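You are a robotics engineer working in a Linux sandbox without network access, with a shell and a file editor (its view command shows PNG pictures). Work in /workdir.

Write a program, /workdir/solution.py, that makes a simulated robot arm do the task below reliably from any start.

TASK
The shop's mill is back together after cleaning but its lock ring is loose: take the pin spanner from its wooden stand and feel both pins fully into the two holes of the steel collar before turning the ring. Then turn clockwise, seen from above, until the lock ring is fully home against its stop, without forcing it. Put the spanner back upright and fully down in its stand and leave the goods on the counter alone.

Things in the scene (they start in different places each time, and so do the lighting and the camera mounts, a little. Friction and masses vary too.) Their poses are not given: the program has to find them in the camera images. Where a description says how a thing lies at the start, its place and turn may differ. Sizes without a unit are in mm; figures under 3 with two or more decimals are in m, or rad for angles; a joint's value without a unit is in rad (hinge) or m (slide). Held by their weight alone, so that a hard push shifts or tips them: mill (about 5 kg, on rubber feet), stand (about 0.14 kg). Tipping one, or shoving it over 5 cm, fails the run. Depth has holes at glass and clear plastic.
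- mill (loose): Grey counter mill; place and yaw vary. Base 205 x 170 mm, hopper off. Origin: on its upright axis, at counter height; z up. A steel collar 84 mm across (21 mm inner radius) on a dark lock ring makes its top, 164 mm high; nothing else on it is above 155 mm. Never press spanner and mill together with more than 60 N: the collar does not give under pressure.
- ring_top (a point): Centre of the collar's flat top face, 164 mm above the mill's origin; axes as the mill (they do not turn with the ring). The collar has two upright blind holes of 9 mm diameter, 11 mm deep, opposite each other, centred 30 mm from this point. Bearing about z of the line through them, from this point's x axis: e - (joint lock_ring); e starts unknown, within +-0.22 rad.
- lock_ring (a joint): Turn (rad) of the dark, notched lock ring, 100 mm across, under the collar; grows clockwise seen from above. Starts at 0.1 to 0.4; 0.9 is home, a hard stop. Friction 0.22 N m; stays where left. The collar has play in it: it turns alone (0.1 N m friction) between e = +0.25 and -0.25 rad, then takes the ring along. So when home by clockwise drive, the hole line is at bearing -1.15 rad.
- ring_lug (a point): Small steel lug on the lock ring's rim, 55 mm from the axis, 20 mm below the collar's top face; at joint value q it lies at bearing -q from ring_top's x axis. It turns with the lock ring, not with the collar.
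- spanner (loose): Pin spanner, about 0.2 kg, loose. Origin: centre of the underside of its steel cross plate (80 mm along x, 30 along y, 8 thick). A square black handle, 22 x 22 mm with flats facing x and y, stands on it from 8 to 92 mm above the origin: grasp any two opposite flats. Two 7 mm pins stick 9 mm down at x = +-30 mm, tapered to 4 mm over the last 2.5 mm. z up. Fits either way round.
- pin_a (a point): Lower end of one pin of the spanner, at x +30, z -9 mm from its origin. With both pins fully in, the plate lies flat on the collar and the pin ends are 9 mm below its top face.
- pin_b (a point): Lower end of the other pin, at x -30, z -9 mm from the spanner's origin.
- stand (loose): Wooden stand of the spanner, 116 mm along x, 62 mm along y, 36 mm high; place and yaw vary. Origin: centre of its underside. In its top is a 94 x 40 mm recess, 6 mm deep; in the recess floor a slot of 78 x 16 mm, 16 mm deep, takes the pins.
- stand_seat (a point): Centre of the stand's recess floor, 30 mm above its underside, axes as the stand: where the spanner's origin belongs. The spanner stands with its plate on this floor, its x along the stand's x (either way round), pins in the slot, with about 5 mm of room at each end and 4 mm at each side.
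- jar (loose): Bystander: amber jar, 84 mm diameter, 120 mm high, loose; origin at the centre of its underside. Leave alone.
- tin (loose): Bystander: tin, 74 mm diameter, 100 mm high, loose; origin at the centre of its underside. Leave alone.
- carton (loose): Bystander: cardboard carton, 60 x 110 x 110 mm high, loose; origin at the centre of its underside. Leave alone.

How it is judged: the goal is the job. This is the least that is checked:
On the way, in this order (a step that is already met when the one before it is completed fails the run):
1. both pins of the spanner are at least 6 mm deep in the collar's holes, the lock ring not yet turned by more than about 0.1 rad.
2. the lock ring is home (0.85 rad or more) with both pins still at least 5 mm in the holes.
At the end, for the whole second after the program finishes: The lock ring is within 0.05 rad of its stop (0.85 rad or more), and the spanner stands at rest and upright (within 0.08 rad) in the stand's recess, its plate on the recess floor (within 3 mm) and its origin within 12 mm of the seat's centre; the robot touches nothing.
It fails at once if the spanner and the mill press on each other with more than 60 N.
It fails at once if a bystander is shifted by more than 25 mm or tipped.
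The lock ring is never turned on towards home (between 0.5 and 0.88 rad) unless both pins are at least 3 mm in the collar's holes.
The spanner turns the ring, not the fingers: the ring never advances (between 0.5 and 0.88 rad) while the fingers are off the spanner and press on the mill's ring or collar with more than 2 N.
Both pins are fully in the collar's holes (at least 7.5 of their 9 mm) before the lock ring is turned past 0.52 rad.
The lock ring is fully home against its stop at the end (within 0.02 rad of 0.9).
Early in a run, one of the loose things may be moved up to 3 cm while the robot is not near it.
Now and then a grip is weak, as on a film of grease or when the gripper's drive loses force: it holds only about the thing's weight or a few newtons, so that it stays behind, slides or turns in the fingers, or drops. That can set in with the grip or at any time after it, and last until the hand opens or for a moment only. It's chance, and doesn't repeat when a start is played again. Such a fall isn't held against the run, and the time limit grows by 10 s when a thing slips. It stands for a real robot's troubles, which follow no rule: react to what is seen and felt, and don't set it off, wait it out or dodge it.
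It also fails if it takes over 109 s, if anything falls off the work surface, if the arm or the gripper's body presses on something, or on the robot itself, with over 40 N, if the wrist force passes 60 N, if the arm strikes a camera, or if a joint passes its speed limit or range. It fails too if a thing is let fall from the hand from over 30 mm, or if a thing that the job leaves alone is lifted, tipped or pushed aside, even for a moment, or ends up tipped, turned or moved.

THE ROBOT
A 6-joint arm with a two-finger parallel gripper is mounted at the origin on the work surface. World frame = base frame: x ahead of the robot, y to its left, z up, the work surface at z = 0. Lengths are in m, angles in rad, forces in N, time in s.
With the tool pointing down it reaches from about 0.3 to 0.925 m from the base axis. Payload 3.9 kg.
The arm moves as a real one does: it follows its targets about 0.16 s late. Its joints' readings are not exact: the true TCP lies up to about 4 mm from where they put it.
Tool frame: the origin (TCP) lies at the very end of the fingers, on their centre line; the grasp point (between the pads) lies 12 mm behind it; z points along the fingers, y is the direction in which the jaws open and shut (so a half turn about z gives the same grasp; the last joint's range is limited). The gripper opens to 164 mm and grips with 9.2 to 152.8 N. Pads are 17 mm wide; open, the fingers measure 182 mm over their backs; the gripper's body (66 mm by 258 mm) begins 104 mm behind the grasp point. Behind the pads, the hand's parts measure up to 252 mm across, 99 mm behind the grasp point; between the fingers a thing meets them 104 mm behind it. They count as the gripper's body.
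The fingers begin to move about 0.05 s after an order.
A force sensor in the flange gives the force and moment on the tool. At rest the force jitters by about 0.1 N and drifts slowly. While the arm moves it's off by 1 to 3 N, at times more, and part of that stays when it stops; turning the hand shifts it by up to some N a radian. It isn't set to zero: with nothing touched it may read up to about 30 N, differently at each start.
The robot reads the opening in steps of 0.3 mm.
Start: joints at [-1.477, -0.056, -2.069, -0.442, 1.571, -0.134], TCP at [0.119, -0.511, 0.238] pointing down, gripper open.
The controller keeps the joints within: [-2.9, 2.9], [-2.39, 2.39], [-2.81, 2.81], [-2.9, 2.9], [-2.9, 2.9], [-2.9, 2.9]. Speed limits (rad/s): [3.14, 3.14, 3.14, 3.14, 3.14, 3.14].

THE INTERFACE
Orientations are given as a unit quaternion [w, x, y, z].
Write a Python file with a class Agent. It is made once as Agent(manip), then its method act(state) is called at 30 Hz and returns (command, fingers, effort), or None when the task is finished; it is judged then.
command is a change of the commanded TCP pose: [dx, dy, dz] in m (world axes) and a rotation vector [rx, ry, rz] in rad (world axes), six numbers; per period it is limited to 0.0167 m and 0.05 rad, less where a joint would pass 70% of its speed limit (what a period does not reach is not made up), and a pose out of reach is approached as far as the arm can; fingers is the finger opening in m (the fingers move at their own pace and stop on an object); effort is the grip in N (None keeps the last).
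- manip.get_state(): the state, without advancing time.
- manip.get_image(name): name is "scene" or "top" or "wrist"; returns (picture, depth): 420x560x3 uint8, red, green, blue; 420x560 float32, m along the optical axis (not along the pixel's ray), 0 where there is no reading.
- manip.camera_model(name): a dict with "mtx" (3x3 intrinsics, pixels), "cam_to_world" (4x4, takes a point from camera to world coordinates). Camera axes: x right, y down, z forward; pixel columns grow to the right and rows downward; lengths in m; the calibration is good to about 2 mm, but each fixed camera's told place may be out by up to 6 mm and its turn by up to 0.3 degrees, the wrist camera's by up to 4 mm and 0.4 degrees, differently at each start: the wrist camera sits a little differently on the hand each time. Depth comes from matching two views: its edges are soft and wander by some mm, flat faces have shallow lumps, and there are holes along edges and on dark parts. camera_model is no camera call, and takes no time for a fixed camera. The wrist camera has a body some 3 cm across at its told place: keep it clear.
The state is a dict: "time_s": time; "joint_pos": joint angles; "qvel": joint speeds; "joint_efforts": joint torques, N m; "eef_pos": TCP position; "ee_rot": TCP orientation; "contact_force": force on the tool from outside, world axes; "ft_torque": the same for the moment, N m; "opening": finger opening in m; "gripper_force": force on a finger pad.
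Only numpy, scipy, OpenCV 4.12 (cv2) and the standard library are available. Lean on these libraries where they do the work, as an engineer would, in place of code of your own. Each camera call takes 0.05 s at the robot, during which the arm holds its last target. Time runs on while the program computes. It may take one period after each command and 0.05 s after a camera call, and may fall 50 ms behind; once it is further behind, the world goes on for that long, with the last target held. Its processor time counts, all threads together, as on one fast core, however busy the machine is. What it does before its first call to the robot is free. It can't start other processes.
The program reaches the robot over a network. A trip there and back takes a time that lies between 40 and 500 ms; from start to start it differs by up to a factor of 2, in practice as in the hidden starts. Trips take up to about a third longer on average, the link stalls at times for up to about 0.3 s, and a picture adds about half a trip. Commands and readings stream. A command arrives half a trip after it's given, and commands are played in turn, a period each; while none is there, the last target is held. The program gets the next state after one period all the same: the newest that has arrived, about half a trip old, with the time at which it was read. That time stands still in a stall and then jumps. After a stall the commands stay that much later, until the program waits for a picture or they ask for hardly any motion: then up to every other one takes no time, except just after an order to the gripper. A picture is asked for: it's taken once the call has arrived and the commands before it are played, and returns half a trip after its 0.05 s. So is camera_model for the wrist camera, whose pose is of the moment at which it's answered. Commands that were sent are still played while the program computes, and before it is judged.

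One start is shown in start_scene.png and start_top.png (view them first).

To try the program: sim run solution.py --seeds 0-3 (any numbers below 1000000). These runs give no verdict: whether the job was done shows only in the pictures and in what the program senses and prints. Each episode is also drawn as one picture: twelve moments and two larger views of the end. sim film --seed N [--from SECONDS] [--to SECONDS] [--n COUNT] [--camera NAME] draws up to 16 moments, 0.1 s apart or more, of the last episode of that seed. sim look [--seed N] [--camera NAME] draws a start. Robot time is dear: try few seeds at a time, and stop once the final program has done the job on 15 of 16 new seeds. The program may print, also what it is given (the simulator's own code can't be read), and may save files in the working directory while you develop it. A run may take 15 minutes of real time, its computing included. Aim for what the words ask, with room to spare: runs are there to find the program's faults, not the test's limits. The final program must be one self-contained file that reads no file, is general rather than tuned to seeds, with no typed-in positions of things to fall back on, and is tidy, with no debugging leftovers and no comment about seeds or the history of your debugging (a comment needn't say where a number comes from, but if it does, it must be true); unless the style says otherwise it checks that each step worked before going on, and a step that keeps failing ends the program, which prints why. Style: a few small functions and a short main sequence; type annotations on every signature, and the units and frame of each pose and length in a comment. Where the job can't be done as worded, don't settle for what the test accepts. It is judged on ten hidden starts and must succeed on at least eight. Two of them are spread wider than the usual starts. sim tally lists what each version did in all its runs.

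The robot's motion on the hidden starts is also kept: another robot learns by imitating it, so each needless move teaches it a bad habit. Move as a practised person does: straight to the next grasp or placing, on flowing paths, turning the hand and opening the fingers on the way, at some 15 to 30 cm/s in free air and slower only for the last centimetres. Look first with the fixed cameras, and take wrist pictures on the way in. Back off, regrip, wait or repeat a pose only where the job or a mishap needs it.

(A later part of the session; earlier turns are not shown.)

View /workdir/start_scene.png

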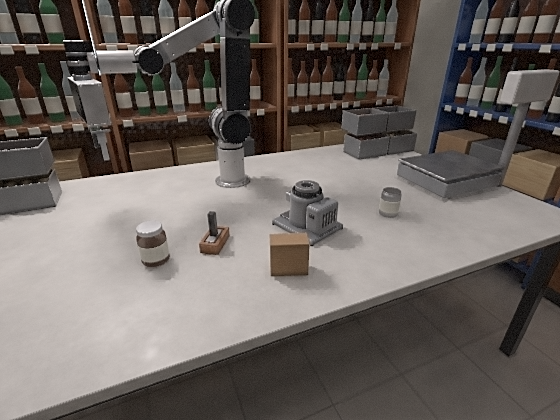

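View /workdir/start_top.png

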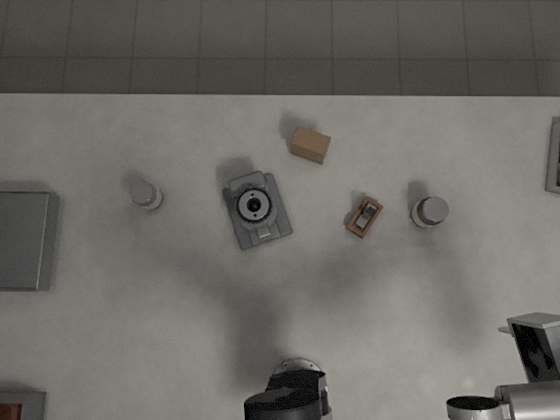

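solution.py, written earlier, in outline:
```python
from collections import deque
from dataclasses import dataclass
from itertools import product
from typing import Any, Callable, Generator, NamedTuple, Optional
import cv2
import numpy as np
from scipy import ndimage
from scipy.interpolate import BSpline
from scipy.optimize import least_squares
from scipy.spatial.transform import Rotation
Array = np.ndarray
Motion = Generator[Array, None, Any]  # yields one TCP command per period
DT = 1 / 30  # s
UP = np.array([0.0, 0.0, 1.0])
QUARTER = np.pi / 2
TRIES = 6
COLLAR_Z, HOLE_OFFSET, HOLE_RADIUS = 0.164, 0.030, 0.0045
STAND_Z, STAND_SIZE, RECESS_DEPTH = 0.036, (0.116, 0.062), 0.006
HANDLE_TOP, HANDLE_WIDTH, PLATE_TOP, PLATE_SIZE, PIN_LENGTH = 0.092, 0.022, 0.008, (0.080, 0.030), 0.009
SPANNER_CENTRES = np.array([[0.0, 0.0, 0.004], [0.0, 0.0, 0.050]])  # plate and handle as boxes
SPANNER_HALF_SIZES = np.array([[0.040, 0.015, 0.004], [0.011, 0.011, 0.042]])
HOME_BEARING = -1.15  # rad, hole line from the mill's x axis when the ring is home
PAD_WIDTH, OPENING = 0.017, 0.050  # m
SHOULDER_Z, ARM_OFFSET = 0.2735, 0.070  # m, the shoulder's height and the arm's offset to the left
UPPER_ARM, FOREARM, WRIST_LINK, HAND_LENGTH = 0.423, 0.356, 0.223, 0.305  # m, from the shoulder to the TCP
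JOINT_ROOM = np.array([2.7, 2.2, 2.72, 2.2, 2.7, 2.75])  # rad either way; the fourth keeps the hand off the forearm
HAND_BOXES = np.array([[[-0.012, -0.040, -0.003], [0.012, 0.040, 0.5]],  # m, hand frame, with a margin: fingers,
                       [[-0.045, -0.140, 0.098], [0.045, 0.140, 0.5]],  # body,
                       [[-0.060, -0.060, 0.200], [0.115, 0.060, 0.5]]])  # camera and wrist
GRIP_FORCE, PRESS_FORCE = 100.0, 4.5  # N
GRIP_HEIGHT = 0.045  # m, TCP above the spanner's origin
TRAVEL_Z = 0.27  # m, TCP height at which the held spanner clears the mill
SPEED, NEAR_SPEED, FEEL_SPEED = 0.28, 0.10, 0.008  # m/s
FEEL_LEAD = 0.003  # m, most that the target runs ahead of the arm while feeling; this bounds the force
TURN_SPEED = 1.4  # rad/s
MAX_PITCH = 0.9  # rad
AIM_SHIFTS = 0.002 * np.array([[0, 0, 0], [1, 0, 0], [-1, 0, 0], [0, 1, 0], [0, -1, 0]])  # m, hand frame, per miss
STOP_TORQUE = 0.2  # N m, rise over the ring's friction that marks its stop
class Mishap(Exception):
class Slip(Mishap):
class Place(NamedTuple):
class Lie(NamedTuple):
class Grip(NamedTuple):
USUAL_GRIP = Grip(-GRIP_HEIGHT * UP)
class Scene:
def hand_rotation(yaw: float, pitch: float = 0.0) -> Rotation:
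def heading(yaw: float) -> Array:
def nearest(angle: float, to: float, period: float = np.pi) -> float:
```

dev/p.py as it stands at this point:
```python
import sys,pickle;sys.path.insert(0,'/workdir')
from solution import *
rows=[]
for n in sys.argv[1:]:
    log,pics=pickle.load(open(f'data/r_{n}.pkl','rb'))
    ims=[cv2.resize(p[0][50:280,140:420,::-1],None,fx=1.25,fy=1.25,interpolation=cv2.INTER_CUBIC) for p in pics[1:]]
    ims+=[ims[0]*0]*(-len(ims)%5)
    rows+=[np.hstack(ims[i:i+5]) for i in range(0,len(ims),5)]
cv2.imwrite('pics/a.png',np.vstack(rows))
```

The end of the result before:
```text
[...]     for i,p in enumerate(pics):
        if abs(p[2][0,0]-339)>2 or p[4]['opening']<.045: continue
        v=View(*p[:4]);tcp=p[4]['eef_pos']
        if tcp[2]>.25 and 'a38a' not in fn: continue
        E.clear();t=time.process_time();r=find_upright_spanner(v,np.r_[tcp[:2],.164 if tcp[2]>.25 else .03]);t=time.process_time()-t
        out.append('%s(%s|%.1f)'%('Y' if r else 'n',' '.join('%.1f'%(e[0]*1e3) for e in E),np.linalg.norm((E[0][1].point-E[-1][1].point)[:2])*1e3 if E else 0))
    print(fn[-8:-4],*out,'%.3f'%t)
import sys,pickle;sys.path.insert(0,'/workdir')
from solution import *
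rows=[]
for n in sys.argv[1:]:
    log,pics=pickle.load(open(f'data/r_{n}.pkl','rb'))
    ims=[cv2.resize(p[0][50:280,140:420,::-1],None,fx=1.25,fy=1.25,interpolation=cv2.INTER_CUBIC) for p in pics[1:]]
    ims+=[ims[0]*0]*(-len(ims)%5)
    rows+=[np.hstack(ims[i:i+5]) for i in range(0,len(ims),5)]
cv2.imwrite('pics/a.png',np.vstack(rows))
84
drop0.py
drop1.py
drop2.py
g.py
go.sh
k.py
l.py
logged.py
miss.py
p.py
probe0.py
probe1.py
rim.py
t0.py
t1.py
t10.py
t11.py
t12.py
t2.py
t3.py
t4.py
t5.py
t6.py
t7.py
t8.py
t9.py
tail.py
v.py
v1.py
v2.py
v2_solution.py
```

```bash
cd /workdir && ls -t data | head -12; cat > dev/u.py <<'E'
import sys,pickle;sys.path.insert(0,'/workdir')
from solution import *
rows=[]
for n in sys.argv[1:]:
    log,pics=pickle.load(open(f'data/r_{n}.pkl','rb'))
    p=pics[1];v=View(*p[:4]);tcp=p[4]['eef_pos'];floor=np.r_[tcp[:2],.03]
    z=v.points[...,2]
    top = v.near(floor, 0.06) & (np.abs(z - floor[2] - HANDLE_TOP) < 0.015)
    top = max(v.patches(top & (np.abs(z - plateau(z[top])) < 0.003), 1), key=len)
    e,h=outline(top,(.022,.022));o=h.point-(HANDLE_TOP-PLATE_TOP)*UP
    a=v.plan(p[0],o,150,.0005)[...,::-1]
    w=v.plan(v.wood.astype(np.uint8)*255,o,150,.0005)
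    d=v.plan(np.nan_to_num((z-o[2])*1000*16+128).clip(0,255).astype(np.uint8),o,150,.0005)
    b=cv2.resize(p[0][50:280,165:395,::-1],(301,301))
    rows.append(np.hstack([b,a,cv2.cvtColor(w,8),cv2.applyColorMap(d,2)]))
cv2.imwrite('pics/a.png',np.vstack(rows))
E
python3 dev/u.py $(ls -t data | head -4 | sed 's/r_//;s/.pkl//')
```

View /workdir/pics/a.png

```text
r_f85c.pkl
r_ad7b.pkl
r_983a.pkl
r_e347.pkl
r_4530.pkl
r_fb92.pkl
r_e8c8.pkl
r_05ec.pkl
r_3805.pkl
r_cb1a.pkl
r_74af.pkl
r_4aae.pkl
```

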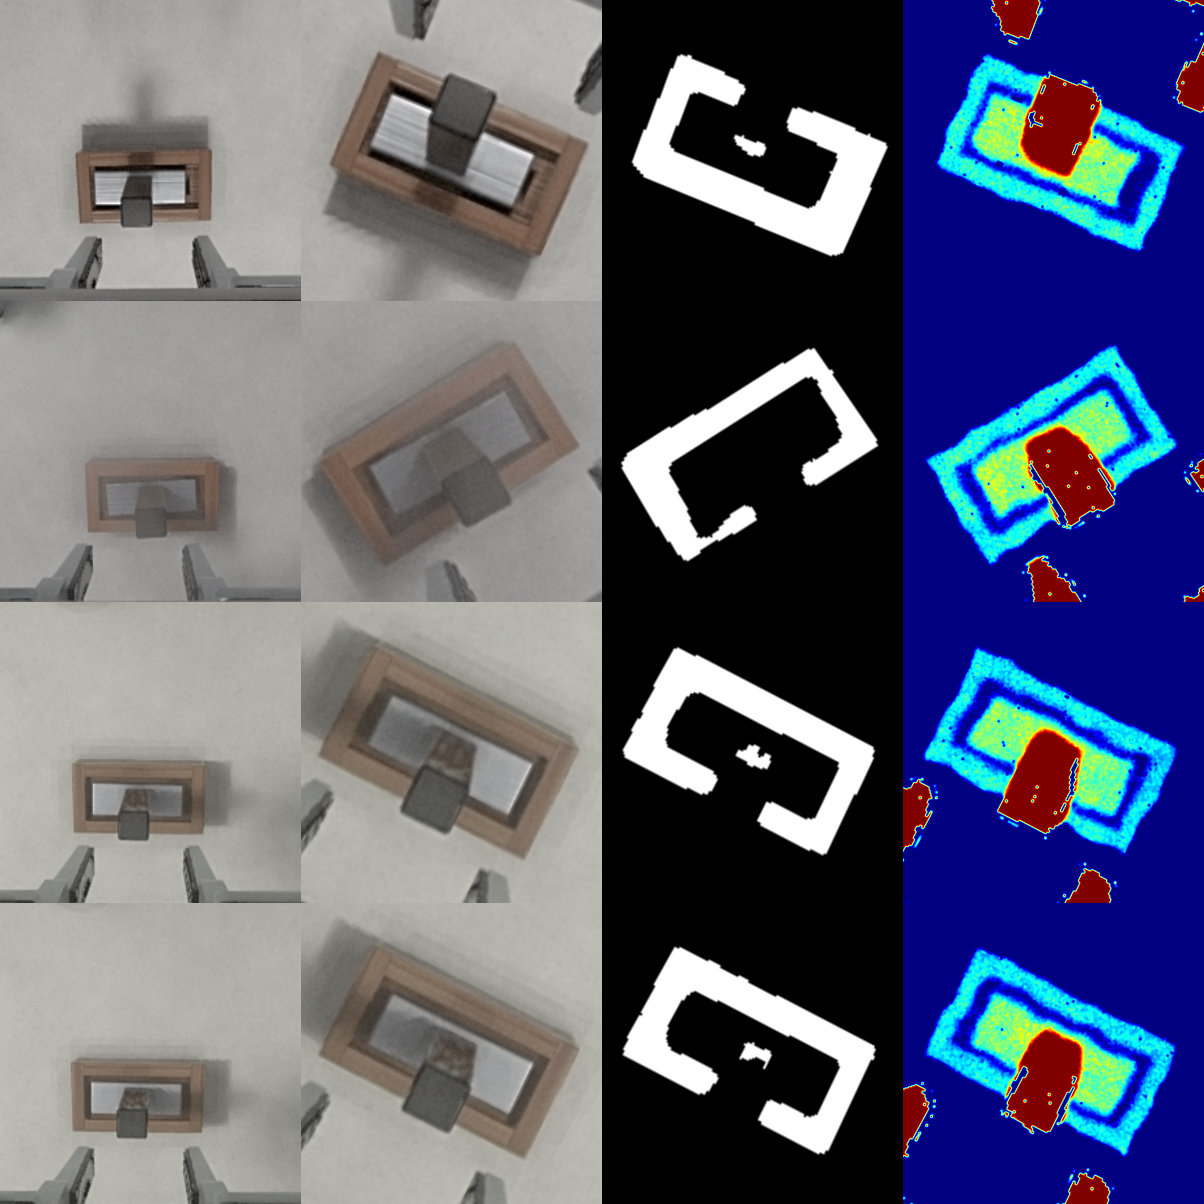

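```bash
cd /workdir && cat > dev/u2.py <<'E'
import sys,pickle;sys.path.insert(0,'/workdir')
from solution import *
rows=[]
for n in sys.argv[1:]:
    log,pics=pickle.load(open(f'data/r_{n}.pkl','rb'));r=[]
    for p in pics[2:4]:
        v=View(p[0],p[1],p[2],p[3]); H=p[3]@np.linalg.inv(p[5])
        pts=(v.points.reshape(-1,3)-H[:3,3])@H[:3,:3]
        g=measure_grip(pts); v.cam_to_world=p[5]; z=pts[:,2].reshape(420,560)
        o=g.origin+PLATE_TOP*UP
        a=v.plan(p[0],o,150,.0004)[...,::-1]
        d=v.plan(np.nan_to_num((z-o[2])*1000*10+128).clip(0,255).astype(np.uint8),o,150,.0004)
        r+=[a,cv2.applyColorMap(d,2)]
    rows.append(np.hstack(r))
cv2.imwrite('pics/a.png',np.vstack(rows))
E
python3 dev/u2.py f85c ad7b 983a 4530
```

View /workdir/pics/a.png

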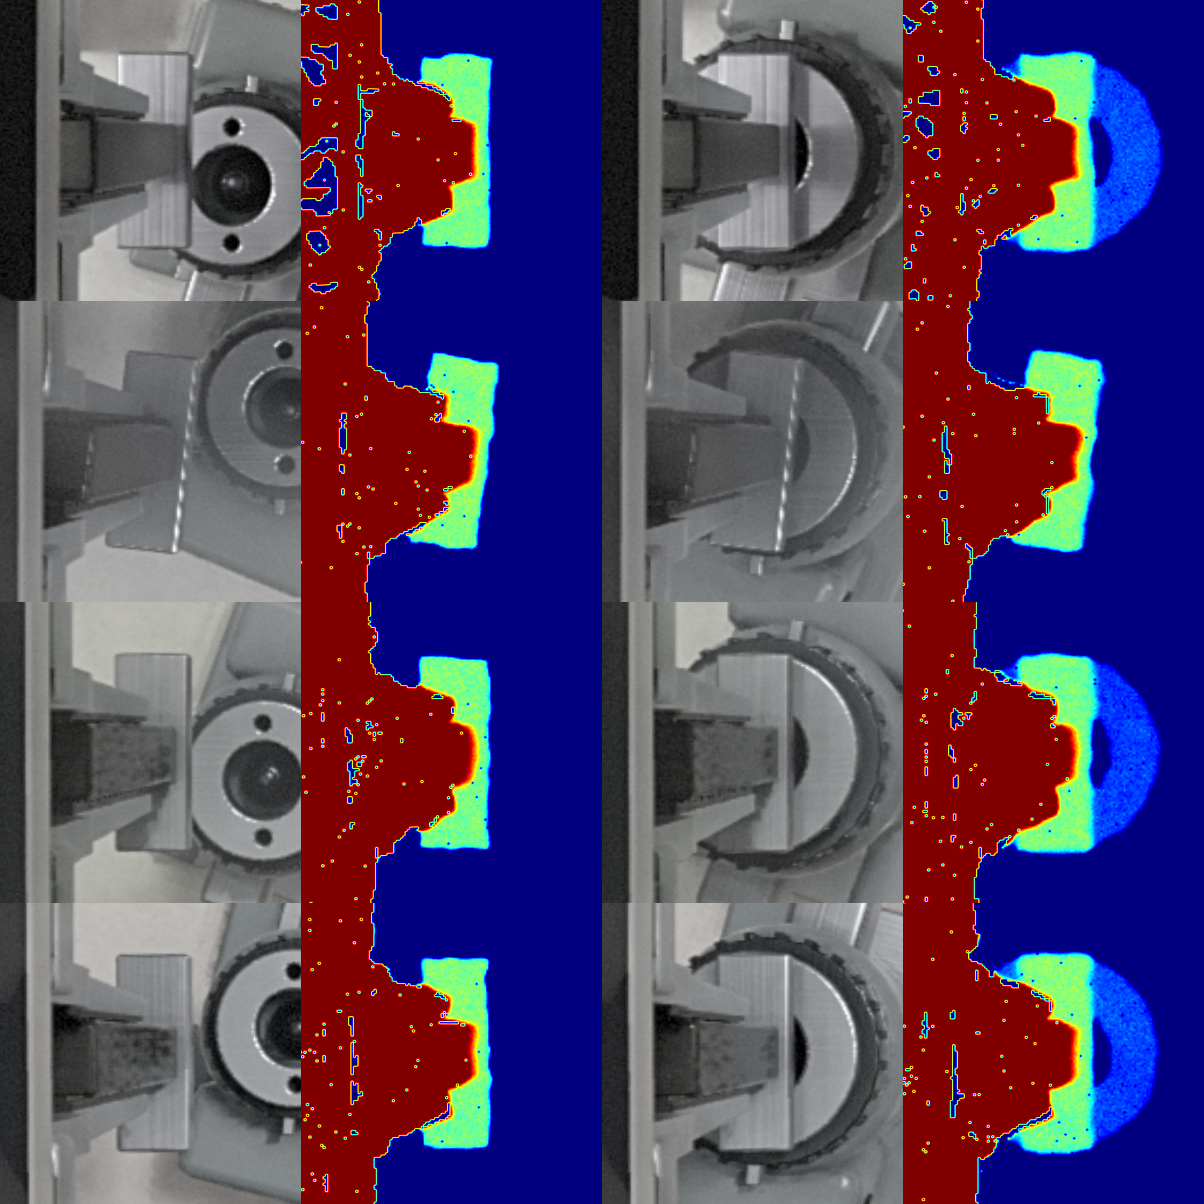

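```bash
cd /workdir && cat > dev/u3.py <<'E'
import sys,pickle,glob,time;sys.path.insert(0,'/workdir')
from solution import *
from scipy.optimize import minimize_scalar
from scipy.stats import binned_statistic
def twist(points,g):
    x,y,z=hand_rotation(0.0,-g.tilt).apply(points[(np.abs(points)<[.06,.034,.1]).all(axis=1)]-g.origin).T
    pl=np.abs(z-PLATE_TOP)<.003
    e,b,_=binned_statistic(y[pl],x[pl],'max',16)
    return -np.polyfit(b[1:],e,1)[0]
def plate_yaw(view,origin):
    x,y,z=(view.points[view.near(origin,.05)]-origin).T
    k=z<PLATE_TOP+.004; x,y,z=x[k],y[k],z[k]
    level=(2*z/PLATE_TOP-1).clip(-1,1)
    def mis(yaw):
        c,s=np.cos(yaw),np.sin(yaw)
        o=np.maximum(np.abs(c*x+s*y)-.04,np.abs(c*y-s*x)-.015)
        w=o*np.exp(-(o/.003)**2)
        return w@level/np.abs(w).sum()
    y0=min(np.arange(0,np.pi,.1),key=mis)
    r=minimize_scalar(mis,bounds=(y0-.1,y0+.1),options={'xatol':.002})
    return -r.fun,r.x
for fn in sorted(glob.glob('data/r_*')):
    log,pics=pickle.load(open(fn,'rb'));out=[]
    for i,p in enumerate(pics[:7]):
        if abs(p[2][0,0]-339)>2: continue
        v=View(*p[:4]);tcp=p[4]['eef_pos'];H=p[3]@np.linalg.inv(p[5])
        if p[4]['opening']<.045:
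            pts=(v.points.reshape(-1,3)-H[:3,3])@H[:3,:3]
            try: g=measure_grip(pts);out.append('t%+.3f'%twist(pts,g))
            except Exception as e: out.append('t--')
        elif tcp[2]<.25:
            floor=np.r_[tcp[:2],.03];z=v.points[...,2]
            top = v.near(floor, 0.06) & (np.abs(z - floor[2] - HANDLE_TOP) < 0.015)
            if top.sum()<50: out.append('none');continue
            top = max(v.patches(top & (np.abs(z - plateau(z[top])) < 0.003), 1), key=len)
            e,h=outline(top,(.022,.022));o=h.point-(HANDLE_TOP)*UP
            t=time.process_time();s,yw=plate_yaw(v,o);t=time.process_time()-t;old=find_upright_spanner(v,floor)
            out.append('[s%.2f d%+.3f]'%(s,nearest(yw-old.yaw,0) if old else np.nan))
    print(fn[-8:-4],*out,'%.3f'%t)
E
python3 dev/u3.py
```

```bash
cd /workdir && cat > dev/u4.py <<'E'
import sys,pickle;sys.path.insert(0,'/workdir')
from solution import *
log,pics=pickle.load(open('data/r_ad7b.pkl','rb'))
log2,p2=pickle.load(open('data/r_983a.pkl','rb'))
cv2.imwrite('pics/b.png',np.vstack([np.hstack([p[0][...,::-1] for p in P[:3]]) for P in (pics,p2)]))
E
python3 dev/u4.py
```

View /workdir/pics/b.png

```text
01a0 [s0.53 d+0.016] 0.005
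05ec [s0.39 d-0.025] t-0.016 t-0.028 t-0.021 [s0.44 d+0.017] 0.029
098c [s0.56 d+0.012] [s0.45 d+0.001] t+0.007 t+0.002 t+0.010 [s0.57 d-0.005] 0.029
10b8 [s0.40 d-0.036] 0.018
27ed [s0.39 d-0.004] t+0.014 t+0.004 t+0.012 [s0.52 d+0.006] 0.029
2d40 [s0.62 d-0.000] [s0.49 d+0.002] t-0.004 t+0.003 t+0.000 [s0.53 d-0.008] 0.026
2e0a [s0.45 d-0.004] t-0.079 0.029
2f6b [s0.49 d-0.013] t-0.022 t-0.037 t-0.030 [s0.56 d+0.010] 0.017
3805 [s0.39 d-0.025] t-0.016 t-0.028 t-0.021 [s0.33 d-0.062] 0.029
3b40 [s0.46 d-0.002] t+0.017 t+0.016 0.005
4266 [s0.32 d-0.053] 0.018
4530 [s0.49 d-0.014] t-0.021 t+0.001 t-0.018 [s0.34 d-0.015] 0.017
4aae [s0.61 d-0.002] t-0.002 t-0.010 t-0.001 [s0.57 d+0.019] 0.017
503c [s0.59 d+0.000] t-0.002 [s0.61 d+0.003] 0.049
5436 [s0.36 d+0.018] [s0.44 d+0.005] t+0.013 t+0.014 t+0.012 [s0.60 d-0.021] 0.029
5956 [s0.60 d-0.013] t+0.007 t+0.004 t+0.009 [s0.57 d+0.012] 0.030
5be0 [s0.36 d-0.042] 0.030
5e50 [s0.59 d-0.013] t+0.004 0.006
681f [s0.49 d+0.004] t-0.004 t+0.007 t-0.014 [s0.59 d-0.011] 0.017
719a [s0.47 d-0.017] none 0.010
74af [s0.43 d-0.019] t+0.004 t+0.008 t+0.006 [s0.45 d-0.011] 0.029
7b9d [s0.57 d-0.014] 0.017
887a [s0.51 d+0.004] t+0.004 t+0.005 t-0.002 t-0.001 t-0.005 0.006
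9198 [s0.49 d+0.009] 0.017
983a [s0.39 d-0.025] t+0.019 t+0.021 t+0.014 t+0.017 t+0.023 0.005
9c8c [s0.53 d+0.008] t-0.007 t-0.016 t-0.019 [s0.61 d-0.004] 0.017
a38a [s0.46 d+0.006] t-0.005 t-0.008 0.017
a992 [s0.52 d+0.014] t+0.005 t+0.008 t-- 0.030
ad7b [s0.48 d+0.129] t+0.126 t+0.107 t+0.113 t+0.107 t+0.110 0.017
ada0 [s0.36 d+0.037] t-0.010 t-0.013 t-0.015 [s0.60 d-0.013] 0.029
bf5c [s0.58 d+0.010] 0.006
c00f [s0.39 d+0.024] t-0.009 t-0.010 t+0.017 [s0.54 d+0.011] 0.017
ca54 [s0.46 d+0.003] [s0.57 d+0.014] t+0.010 t+0.001 0.005
cb1a [s0.59 d+0.011] t+0.006 t+0.017 t+0.017 t+0.011 t+0.016 0.018
d1a2 [s0.56 d+0.004] t+0.007 t+0.010 t+0.006 [s0.65 d-0.012] 0.017
e26c [s0.40 d-0.002] t+0.004 t+0.014 0.018
e347 [s0.53 d+0.007] t-0.004 t+0.009 t+0.013 t+0.017 [s0.57 d-0.002] 0.029
e8c8 [s0.39 d-0.025] [s0.48 d-0.024] t-0.003 t+0.009 t+0.024 [s0.40 d+0.002] 0.017
ee2d [s0.67 d+0.007] t-0.004 t-0.002 t-0.005 [s0.56 d-0.005] 0.029
f85c [s0.55 d+0.004] t+0.004 t-0.017 t+0.007 [s0.65 d+0.014] 0.017
fb92 [s0.39 d-0.025] t-0.016 t-0.028 t-0.021 [s0.33 d-0.062] 0.018
feb1 [s0.53 d-0.003] 0.005
```

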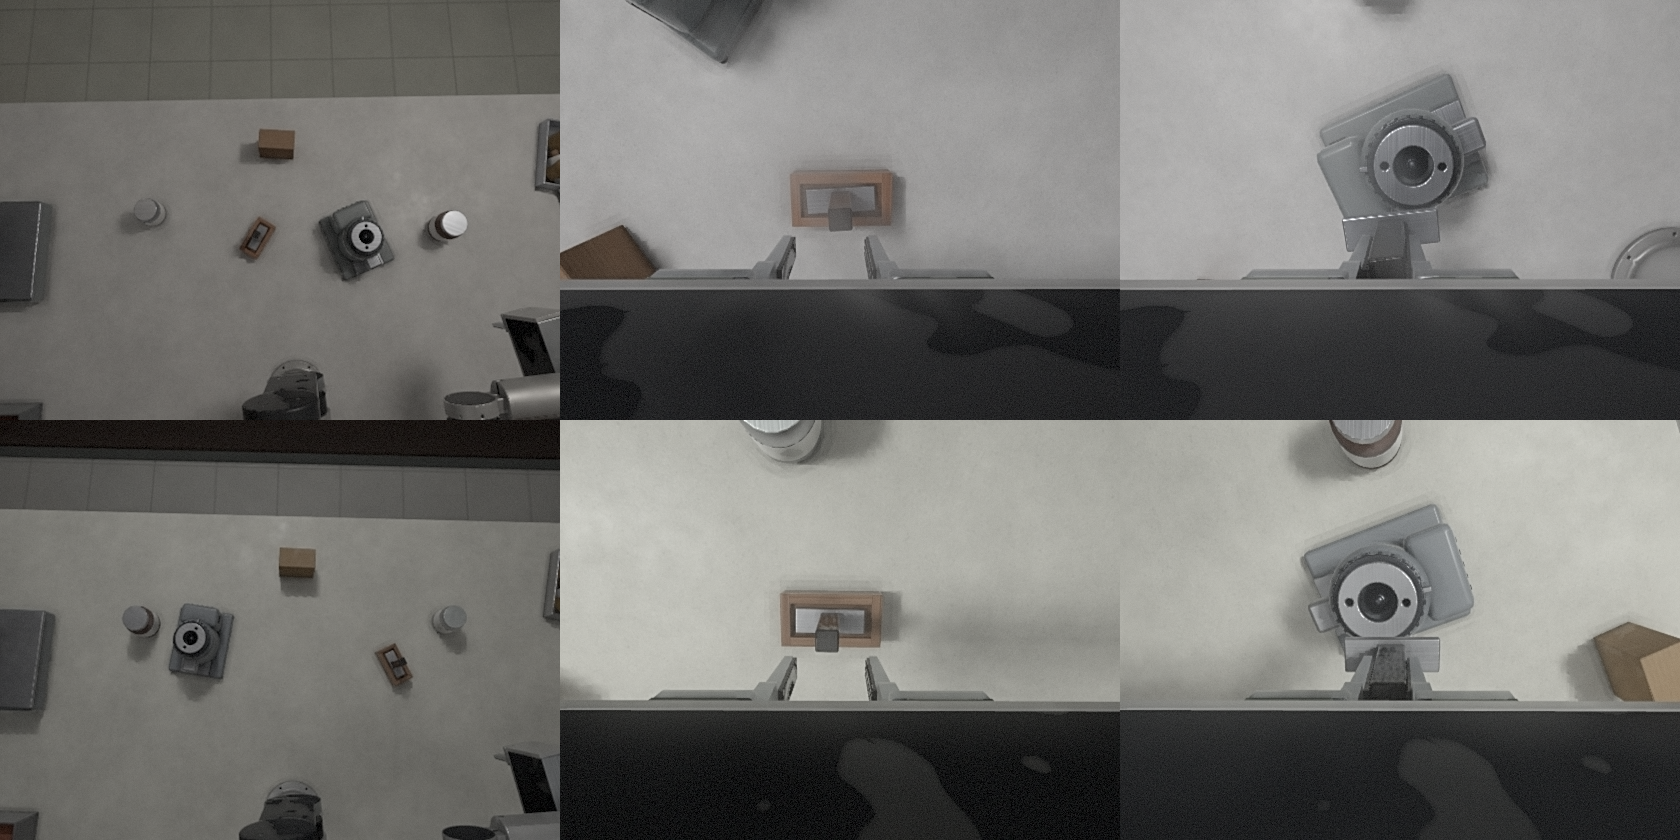

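```bash
cd /workdir && cat > dev/u3.py <<'E'
import sys,pickle,glob,time;sys.path.insert(0,'/workdir')
from solution import *
from scipy.optimize import minimize
from scipy.stats import binned_statistic
def twist(points,g):
    x,y,z=hand_rotation(0.0,-g.tilt).apply(points[(np.abs(points)<[.06,.034,.1]).all(axis=1)]-g.origin).T
    pl=np.abs(z-PLATE_TOP)<.003
    e,b,_=binned_statistic(y[pl],x[pl],'max',16)
    return -np.polyfit(b[1:],e,1)[0]
def lsd(v,o,yaw):
    g=v.plan(v.grey,o,100,.0005);g=cv2.normalize(g,None,0,255,cv2.NORM_MINMAX).astype(np.uint8)
    e=(cv2.createLineSegmentDetector().detect(g)[0].reshape(-1,2,2)-100)*.0005
    m=e.mean(1);l=e[:,1]-e[:,0];a=np.array([nearest(np.arctan2(y,x),yaw) for x,y in l])
    k=(abs(a-yaw)<.12)&(abs(m@heading(yaw+QUARTER)[:2])<.0175)&(abs(m@heading(yaw)[:2])<.04)
    return np.average(a[k],weights=(l[k]**2).sum(1)**1.5) if k.any() else np.nan
def plate_yaw(view,origin):
    x,y,z=(view.points[view.near(origin,.05)]-origin).T
    k=z<PLATE_TOP+.004; x,y,z=x[k],y[k],z[k]
    level=(2*z/PLATE_TOP-1).clip(-1,1)
    def mis(p):
        c,s=np.cos(p[2]),np.sin(p[2]);X=x-p[0];Y=y-p[1]
        o=np.maximum(np.abs(c*X+s*Y)-.04,np.abs(c*Y-s*X)-.015)
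        w=o*np.exp(-(o/.003)**2)
        return w@level/np.abs(w).sum()
    y0=min(([0,0,a] for a in np.arange(0,np.pi,.15)),key=mis)
    r=minimize(mis,y0,method='Nelder-Mead',options={'initial_simplex':y0+np.diag([.002,.002,.05,0])[:,:3],'xatol':.002,'fatol':.001})
    return -r.fun,r.x[2],np.hypot(*r.x[:2])
A=[];B=[]
for fn in sorted(glob.glob('data/r_*')):
    log,pics=pickle.load(open(fn,'rb'));out=[]
    for i,p in enumerate(pics[:7]):
        if abs(p[2][0,0]-339)>2: continue
        v=View(*p[:4]);tcp=p[4]['eef_pos'];H=p[3]@np.linalg.inv(p[5])
        if p[4]['opening']<.045:
            pts=(v.points.reshape(-1,3)-H[:3,3])@H[:3,:3]
            try:
                g=measure_grip(pts);t=twist(pts,g);v.cam_to_world=p[5];c=lsd(v,g.origin+PLATE_TOP*UP,QUARTER+t)-QUARTER;out.append('t%+.3f/%+.3f'%(t,c));A.append((t,c))
            except Exception as e: out.append('t--')
        elif tcp[2]<.25:
            floor=np.r_[tcp[:2],.03];z=v.points[...,2]
            top = v.near(floor, 0.06) & (np.abs(z - floor[2] - HANDLE_TOP) < 0.015)
            if top.sum()<50: out.append('none');continue
            top = max(v.patches(top & (np.abs(z - plateau(z[top])) < 0.003), 1), key=len)
            e,h=outline(top,(.022,.022));o=h.point-(HANDLE_TOP)*UP
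            T=time.process_time();s,yw,d=plate_yaw(v,o);T=time.process_time()-T;old=find_upright_spanner(v,floor)
            c=lsd(v,o+PLATE_TOP*UP,yw)
            B.append((yw-c,nearest(old.yaw-c,0) if old else np.nan))
            out.append('[s%.2f %.1f new%+.3f old%+.3f]'%(s,d*1e3,*B[-1]))
    print(fn[-8:-4],*out,'%.3f'%T)
A=np.array(A);A=A[abs(A[:,1])<.07];print(np.nanstd(A[:,0]-A[:,1]),np.nanstd(A,0));print(np.nanstd(B,0))
E
python3 dev/u3.py
```

```text
01a0 [s0.57 1.6 new+0.024 old+0.007] 0.013
05ec [s0.63 2.4 new+0.023 old+0.046] t-0.016/-0.025 t-0.028/-0.034 t-0.021/-0.038 [s0.61 2.0 new+0.006 old-0.006] 0.032
098c [s0.59 1.1 new+0.000 old-0.002] [s0.50 1.4 new+0.023 old+0.029] t+0.007/-0.012 t+0.002/-0.043 t+0.010/-0.009 [s0.61 1.1 new+0.001 old+0.005] 0.048
10b8 [s0.56 2.1 new-0.009 old+0.002] 0.008
27ed [s0.56 2.2 new+0.004 old+0.009] t+0.014/-0.006 t+0.004/-0.010 t+0.012/-0.007 [s0.63 1.9 new+0.011 old+0.007] 0.033
2d40 [s0.64 0.7 new+0.008 old+0.008] [s0.54 1.1 new-0.004 old-0.006] t-0.004/-0.001 t+0.003/+0.009 t+0.000/+0.015 [s0.62 1.2 new+0.001 old+0.009] 0.033
2e0a [s0.62 1.9 new+0.015 old+0.006] t-0.079/+0.014 0.007
2f6b [s0.62 1.6 new+0.006 old-0.005] t-0.022/-0.007 t-0.037/-0.012 t-0.030/-0.026 [s0.59 0.9 new+0.016 old+0.010] 0.031
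3805 [s0.63 2.4 new+0.023 old+0.046] t-0.016/-0.025 t-0.028/-0.034 t-0.021/-0.038 [s0.63 2.7 new+0.009 old+0.005] 0.048
3b40 [s0.58 1.7 new-0.005 old+0.003] t+0.017/-0.003 t+0.016/-0.032 0.010
4266 [s0.56 2.6 new+0.020 old+0.011] 0.012
4530 [s0.56 1.6 new-0.017 old+0.003] t-0.021/+0.009 t+0.001/+0.004 t-0.018/+0.009 [s0.39 2.1 new-0.007 old+0.009] 0.047
4aae [s0.62 0.5 new+0.011 old+0.012] t-0.002/-0.023 t-0.010/-0.008 t-0.001/+0.000 [s0.58 0.8 new-0.008 old-0.018] 0.034
503c [s0.64 0.9 new-0.011 old-0.020] t-0.002/+0.002 [s0.63 1.0 new-0.003 old-0.006] 0.044
5436 [s0.58 2.4 new+0.008 old-0.004] [s0.50 1.4 new+0.017 old+0.002] t+0.013/+0.000 t+0.014/+0.041 t+0.012/-0.012 [s0.61 0.5 new-0.010 old+0.010] 0.047
5956 [s0.61 0.6 new+0.009 old+0.015] t+0.007/+0.011 t+0.004/+0.054 t+0.009/+0.005 [s0.60 1.2 new-0.000 old-0.012] 0.037
5be0 [s0.56 2.4 new+0.001 old+0.003] 0.008
5e50 [s0.60 0.6 new+0.004 old+0.017] t+0.004/-0.005 0.008
681f [s0.64 1.8 new+0.029 old+0.014] t-0.004/-0.009 t+0.007/-0.009 t-0.014/-0.013 [s0.66 1.2 new+0.016 old+0.019] 0.032
719a [s0.57 1.5 new-0.004 old+0.000] none 0.013
74af [s0.56 1.6 new-0.009 old+0.002] t+0.004/-0.002 t+0.008/+0.039 t+0.006/-0.005 [s0.59 2.1 new-0.015 old-0.011] 0.062
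7b9d [s0.62 1.4 new-0.016 old-0.005] 0.013
887a [s0.56 1.6 new+0.003 old+0.007] t+0.004/-0.018 t+0.005/-0.004 t-0.002/-0.014 t-0.001/-0.012 t-0.005/+0.007 0.008
9198 [s0.53 1.8 new+0.032 old+0.019] 0.052
983a [s0.63 2.4 new+0.023 old+0.046] t+0.019/+0.005 t+0.021/+0.006 t+0.014/-0.002 t+0.017/-0.011 t+0.023/-0.010 0.012
9c8c [s0.59 1.2 new-0.008 old-0.004] t-0.007/+0.028 t-0.016/+0.002 t-0.019/+0.000 [s0.65 1.1 new-0.009 old+0.000] 0.061
a38a [s0.56 1.5 new+0.015 old+0.017] t-0.005/+0.002 t-0.008/-0.034 0.014
a992 [s0.63 1.4 new+0.020 old-0.003] t+0.005/-0.005 t+0.008/-0.020 t-- 0.014
ad7b [s0.59 1.6 new-0.031 old-0.151] t+0.126/+0.105 t+0.107/+0.097 t+0.113/+0.106 t+0.107/+0.098 t+0.110/+0.105 0.013
ada0 [s0.58 2.3 new+0.009 old-0.007] t-0.010/+0.005 t-0.013/-0.005 t-0.015/+0.002 [s0.64 0.9 new-0.006 old+0.006] 0.020
bf5c [s0.64 1.0 new+0.005 old-0.002] 0.018
c00f [s0.51 1.9 new+0.025 old-0.002] t-0.009/+0.009 t-0.010/-0.036 t+0.017/+0.007 [s0.58 1.1 new+0.008 old-0.007] 0.048
ca54 [s0.61 1.9 new-0.009 old-0.018] [s0.63 1.1 new+0.008 old-0.005] t+0.010/-0.002 t+0.001/+0.021 0.012
cb1a [s0.61 1.0 new+0.002 old-0.017] t+0.006/+0.017 t+0.017/+0.015 t+0.017/+0.018 t+0.011/+0.003 t+0.016/+0.016 0.013
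d1a2 [s0.60 1.2 new+0.012 old+0.001] t+0.007/+0.003 t+0.010/-0.009 t+0.006/+0.003 [s0.65 0.2 new+0.014 old+0.023] 0.061
e26c [s0.58 1.9 new-0.013 old+0.021] t+0.004/-0.001 t+0.014/+0.001 0.015
e347 [s0.64 1.5 new+0.022 old+0.018] t-0.004/-0.004 t+0.009/-0.005 t+0.013/-0.014 t+0.017/-0.013 [s0.65 1.3 new+0.009 old+0.008] 0.062
e8c8 [s0.63 2.4 new+0.023 old+0.046] [s0.62 1.9 new+0.010 old+0.008] t-0.003/-0.001 t+0.009/+0.027 t+0.024/-0.010 [s0.62 2.1 new+0.005 old+0.022] 0.020
ee2d [s0.68 0.3 new+0.010 old+0.001] t-0.004/-0.003 t-0.002/-0.008 t-0.005/+0.005 [s0.62 1.1 new-0.003 old+0.001] 0.047
f85c [s0.60 1.2 new-0.014 old-0.018] t+0.004/+0.011 t-0.017/+0.001 t+0.007/+0.004 [s0.65 0.2 new+0.014 old-0.002] 0.047
fb92 [s0.63 2.4 new+0.023 old+0.046] t-0.016/-0.025 t-0.028/-0.034 t-0.021/-0.038 [s0.63 2.7 new+0.009 old+0.005] 0.062
feb1 [s0.62 1.4 new-0.006 old+0.001] 0.013
0.020342145128855734 [0.01583912 0.01765404]
[0.01300963 0.02408698]
```

```bash
cd /workdir && python3 dev/p.py 2e0a; cat > dev/u5.py <<'E'
import sys,pickle,glob,time;sys.path.insert(0,'/workdir')
from solution import *
for fn in sorted(glob.glob('data/r_*')):
    log,pics=pickle.load(open(fn,'rb'));out=[]
    for i,p in enumerate(pics[:6]):
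        v=View(*p[:4]);tcp=p[4]['eef_pos']
        if i==0: where=v.near(np.zeros(3), 0.9) & ~v.near(np.zeros(3), 0.2); S=find_stand(v,where)
        elif abs(p[2][0,0]-339)>2 or np.linalg.norm((tcp-S.point)[:2])>.07: continue
        else: where=v.near(S.point,.13)
        red, green, blue = cv2.split(cv2.blur(p[0].astype(np.float32), (3, 3)))
        w = (red - blue) / (red + green + blue + 30); w-=np.median(w[np.abs(v.points[...,2])<.025])
        o=[];ref=None
        for th in (.045,.025,-1):
            m=where&(w>th)&(np.abs(v.height-STAND_Z)<.012)
            e,pl=min([outline(q,STAND_SIZE) for q in v.patches(m,150)],key=lambda f:f[0],default=(1,S))
            ref=ref or pl
            o.append('%.0f'%(e*1e3)+('' if th==.045 else ',%.1f,%+.2f'%(np.linalg.norm((pl.point-ref.point)[:2])*1e3,nearest(pl.yaw-ref.yaw,0))))
            if th==.045: o.append('w%.2f'%np.median(w[m&v.near(pl.point,.07)]))
        out.append('[%s]'%' '.join(o))
    print(fn[-8:-4],*out)
E
python3 dev/u5.py
```

View /workdir/pics/a.png

```text
01a0 [2 w0.06 7,1.6,+0.04 14,5.4,-0.04] [2 w0.09 4,1.1,-0.00 7,2.5,-0.00]
05ec [1 w0.08 3,1.8,-0.02 7,1175.8,+0.48] [2 w0.07 5,0.5,-0.01 7,1.3,-0.01] [1 w0.08 4,0.8,-0.01 5,1.1,-0.02] [3 w0.07 4,1.3,+0.00 22,11.7,+0.00]
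098c [5 w0.08 5,0.0,+0.00 5,0.0,+0.00] [3 w0.07 3,0.0,+0.01 10,3.4,+0.00] [3 w0.07 5,1.1,+0.01 11,4.6,+0.02] [2 w0.08 3,0.7,+0.00 4,1.0,+0.00]
10b8 [2 w0.10 4,1.9,-0.05 7,2.5,+0.02] [4 w0.13 4,0.0,+0.00 5,0.8,+0.00]
27ed [2 w0.08 2,0.2,+0.00 2,0.2,+0.00] [3 w0.09 3,0.3,+0.00 3,0.3,+0.00] [2 w0.10 3,0.4,-0.01 3,0.4,-0.01] [4 w0.09 5,0.7,-0.00 14,5.2,-0.00]
2d40 [2 w0.08 8,0.8,+0.01 8,2.4,+0.09] [3 w0.08 4,1.4,-0.00 11,3.9,-0.00] [3 w0.08 5,0.7,+0.00 8,1.7,-0.01] [2 w0.09 3,0.3,+0.00 3,0.3,+0.00]
2e0a [2 w0.08 2,2.0,-0.00 3,2.4,-0.02] [2 w0.09 4,0.7,+0.00 10,3.8,+0.00] [2 w0.09 4,0.7,+0.01 5,0.7,-0.01]
2f6b [5 w0.10 5,1.9,-0.02 4,1031.8,+1.35] [4 w0.13 4,0.6,+0.00 11,3.8,+0.00] [3 w0.13 3,0.0,+0.00 3,0.0,+0.00] [4 w0.13 4,0.0,+0.00 28,13.8,+0.00]
3805 [1 w0.08 3,1.8,-0.02 7,1175.8,+0.48] [2 w0.07 5,0.5,-0.01 7,1.3,-0.01] [1 w0.08 4,0.8,-0.01 5,1.1,-0.02] [1 w0.07 5,1.6,-0.00 25,13.1,-0.00]
3b40 [1 w0.08 3,1.7,-0.00 3,1.7,-0.00] [3 w0.10 5,0.4,-0.02 8,2.1,-0.02] [4 w0.10 5,0.1,-0.01 5,0.1,-0.01]
4266 [6 w0.11 6,1.6,+0.00 6,1.6,+0.00] [4 w0.10 6,0.4,-0.01 10,2.7,+0.00]
4530 [3 w0.08 3,1.4,+0.00 3,1.4,+0.00] [4 w0.10 6,0.1,+0.00 15,5.9,+0.03] [3 w0.11 4,0.4,+0.00 4,0.4,+0.00] [4 w0.11 5,0.6,+0.00 11,3.3,+0.00]
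4aae [4 w0.06 4,1.6,+0.06 9,5.5,+0.05] [3 w0.10 4,0.8,+0.00 8,2.8,-0.01] [2 w0.11 3,0.0,+0.02 3,0.7,-0.00] [5 w0.10 6,0.3,+0.01 7,0.9,+0.00]
503c [3 w0.11 7,0.2,+0.03 7,0.2,+0.03] [4 w0.12 4,0.4,+0.01 10,3.4,+0.01] [2 w0.12 4,0.9,-0.00 6,2.0,+0.01] [3 w0.12 3,0.7,-0.00 3,0.7,-0.00]
5436 [3 w0.08 5,1.4,+0.00 11,4.1,+0.00] [3 w0.11 5,0.7,-0.00 7,1.5,-0.00] [4 w0.11 5,0.4,+0.01 9,2.6,+0.02] [3 w0.11 4,0.2,+0.01 4,0.2,+0.01]
5956 [4 w0.08 5,3.2,-0.01 6,1.1,+0.06] [2 w0.10 4,0.5,+0.01 4,0.5,+0.01] [1 w0.10 2,0.6,+0.00 2,0.6,+0.00] [3 w0.09 5,0.7,+0.04 12,4.3,+0.05]
5be0 [7 w0.10 9,1.4,-0.02 7,726.6,+1.36] [4 w0.13 4,0.0,+0.00 4,0.0,+0.00]
5e50 [3 w0.10 3,0.0,+0.00 3,0.0,+0.00] [4 w0.12 4,0.0,+0.00 8,1.7,+0.00]
681f [4 w0.10 4,0.2,+0.00 7,4.5,+0.06] [4 w0.09 4,0.2,-0.00 7,1.5,+0.00] [4 w0.10 4,0.2,+0.00 4,0.2,+0.00] [5 w0.09 5,0.2,+0.00 5,0.2,+0.00]
719a [5 w0.10 6,1.2,-0.02 6,1.2,-0.02] [4 w0.13 4,0.0,+0.00 5,0.3,+0.00] [5 w0.13 5,0.0,+0.00 5,0.0,+0.00] [4 w0.13 4,0.0,+0.00 4,0.0,+0.00] [4 w0.13 4,0.0,+0.00 4,0.0,+0.00] [5 w0.13 5,0.0,+0.00 5,0.0,+0.00]
74af [5 w0.08 9,2.3,-0.04 15,5.4,-0.04] [4 w0.11 4,0.7,+0.01 9,2.9,+0.01] [3 w0.12 3,0.5,-0.01 5,1.2,-0.01] [4 w0.11 5,0.3,+0.00 9,2.3,+0.00]
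7b9d [2 w0.07 4,1.6,+0.03 4,1.6,+0.03] [5 w0.12 5,0.5,+0.00 5,0.5,+0.00]
887a [4 w0.06 2,1.9,+0.01 8,3.3,-0.06] [3 w0.11 4,0.4,+0.00 4,0.4,+0.00]
9198 [1 w0.06 7,1.8,+0.08 13,5.0,-0.04] [3 w0.08 3,0.4,+0.01 3,0.4,+0.01] [4 w0.08 6,0.1,+0.04 56,19.4,+1.55] [4 w0.09 5,0.4,+0.01 55,25.0,+0.00]
983a [1 w0.08 3,1.8,-0.02 7,1175.8,+0.48] [2 w0.07 5,0.5,-0.01 7,1.3,-0.01] [2 w0.08 4,1.0,-0.01 5,1.4,-0.02]
9c8c [3 w0.08 5,3.7,-0.11 5,3.7,-0.11] [5 w0.12 5,0.2,-0.00 12,4.2,-0.00] [4 w0.12 4,0.0,-0.00 4,0.0,-0.00] [4 w0.12 6,0.7,+0.00 8,1.6,+0.01]
a38a [0 w0.06 4,1.9,+0.03 7,3.6,-0.08] [4 w0.09 5,0.7,-0.01 6,1.3,-0.01]
a992 [6 w0.07 2,3.2,+0.03 3,3.1,+0.05] [3 w0.10 3,0.8,+0.00 3,0.8,+0.00] [3 w0.10 4,1.0,+0.00 4,1.2,+0.00] [2 w0.10 2,0.5,+0.00 2,0.5,+0.00]
ad7b [2 w0.09 2,0.0,+0.00 2,0.0,+0.00] [2 w0.06 4,1.4,+0.02 10,4.3,+0.02]
ada0 [4 w0.07 4,0.6,-0.00 4,0.6,-0.00] [3 w0.09 4,0.7,+0.00 4,0.7,+0.00] [2 w0.09 3,0.4,+0.01 4,1.2,+0.00] [3 w0.09 5,0.9,-0.00 45,17.5,-0.23]
bf5c [4 w0.11 5,1.4,+0.02 5,1.4,+0.02] [4 w0.12 4,0.0,+0.00 8,2.3,+0.00] [3 w0.12 3,0.8,+0.00 3,0.8,+0.00]
c00f [0 w0.06 4,1.9,+0.03 7,3.6,-0.08] [2 w0.09 5,0.9,-0.01 5,0.9,-0.01] [3 w0.10 4,0.6,-0.00 4,0.6,-0.00]
ca54 [2 w0.08 4,1.3,-0.01 8,2.7,-0.01] [3 w0.11 4,0.6,-0.00 10,3.5,+0.01] [4 w0.11 4,0.4,+0.01 8,2.0,+0.01] [48 w0.11 47,0.8,-0.06 39,19.9,+0.73]
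cb1a [5 w0.08 8,2.3,-0.01 9,4.1,-0.08] [3 w0.11 3,0.3,-0.00 10,3.4,-0.00]
d1a2 [4 w0.08 2,1.3,+0.00 6,3.3,-0.00] [3 w0.10 3,0.1,-0.00 8,2.5,+0.01] [3 w0.11 4,0.9,-0.01 4,1.2,-0.02] [3 w0.10 4,0.5,-0.02 16,4.7,+0.01]
e26c [3 w0.07 5,1.2,+0.02 5,2.6,+0.02] [3 w0.09 5,0.9,+0.02 7,2.1,+0.03]
e347 [3 w0.08 6,2.2,-0.02 3,1172.0,+0.46] [2 w0.07 5,0.8,-0.00 6,1.7,-0.00] [2 w0.08 4,0.5,-0.01 5,1.0,-0.03] [2 w0.08 4,0.9,+0.01 5,0.9,+0.02]
e8c8 [1 w0.08 3,1.8,-0.02 7,1175.8,+0.48] [2 w0.07 5,0.5,-0.01 7,1.3,-0.01] [2 w0.07 5,0.4,-0.00 12,4.5,+0.01] [1 w0.08 4,0.9,-0.00 5,1.4,-0.00]
ee2d [2 w0.08 7,1.1,-0.01 11,1.9,+0.01] [3 w0.11 3,0.3,+0.00 6,1.6,+0.00] [4 w0.11 4,0.0,-0.00 4,0.8,-0.00] [4 w0.11 4,0.6,+0.00 11,3.7,+0.00]
f85c [4 w0.06 4,2.6,-0.01 6,3.1,+0.02] [3 w0.10 5,0.9,+0.01 10,3.8,-0.02] [3 w0.11 3,1.0,-0.00 3,1.1,-0.00] [2 w0.10 3,0.9,+0.00 16,7.0,+0.00]
fb92 [1 w0.08 3,1.8,-0.02 7,1175.8,+0.48] [2 w0.07 5,0.5,-0.01 7,1.3,-0.01] [1 w0.08 4,0.8,-0.01 5,1.1,-0.02] [1 w0.07 5,1.6,-0.00 25,13.1,-0.00]
feb1 [1 w0.09 4,2.7,+0.00 6,4.1,+0.00] [3 w0.08 4,0.4,+0.00 6,1.8,+0.01]
```

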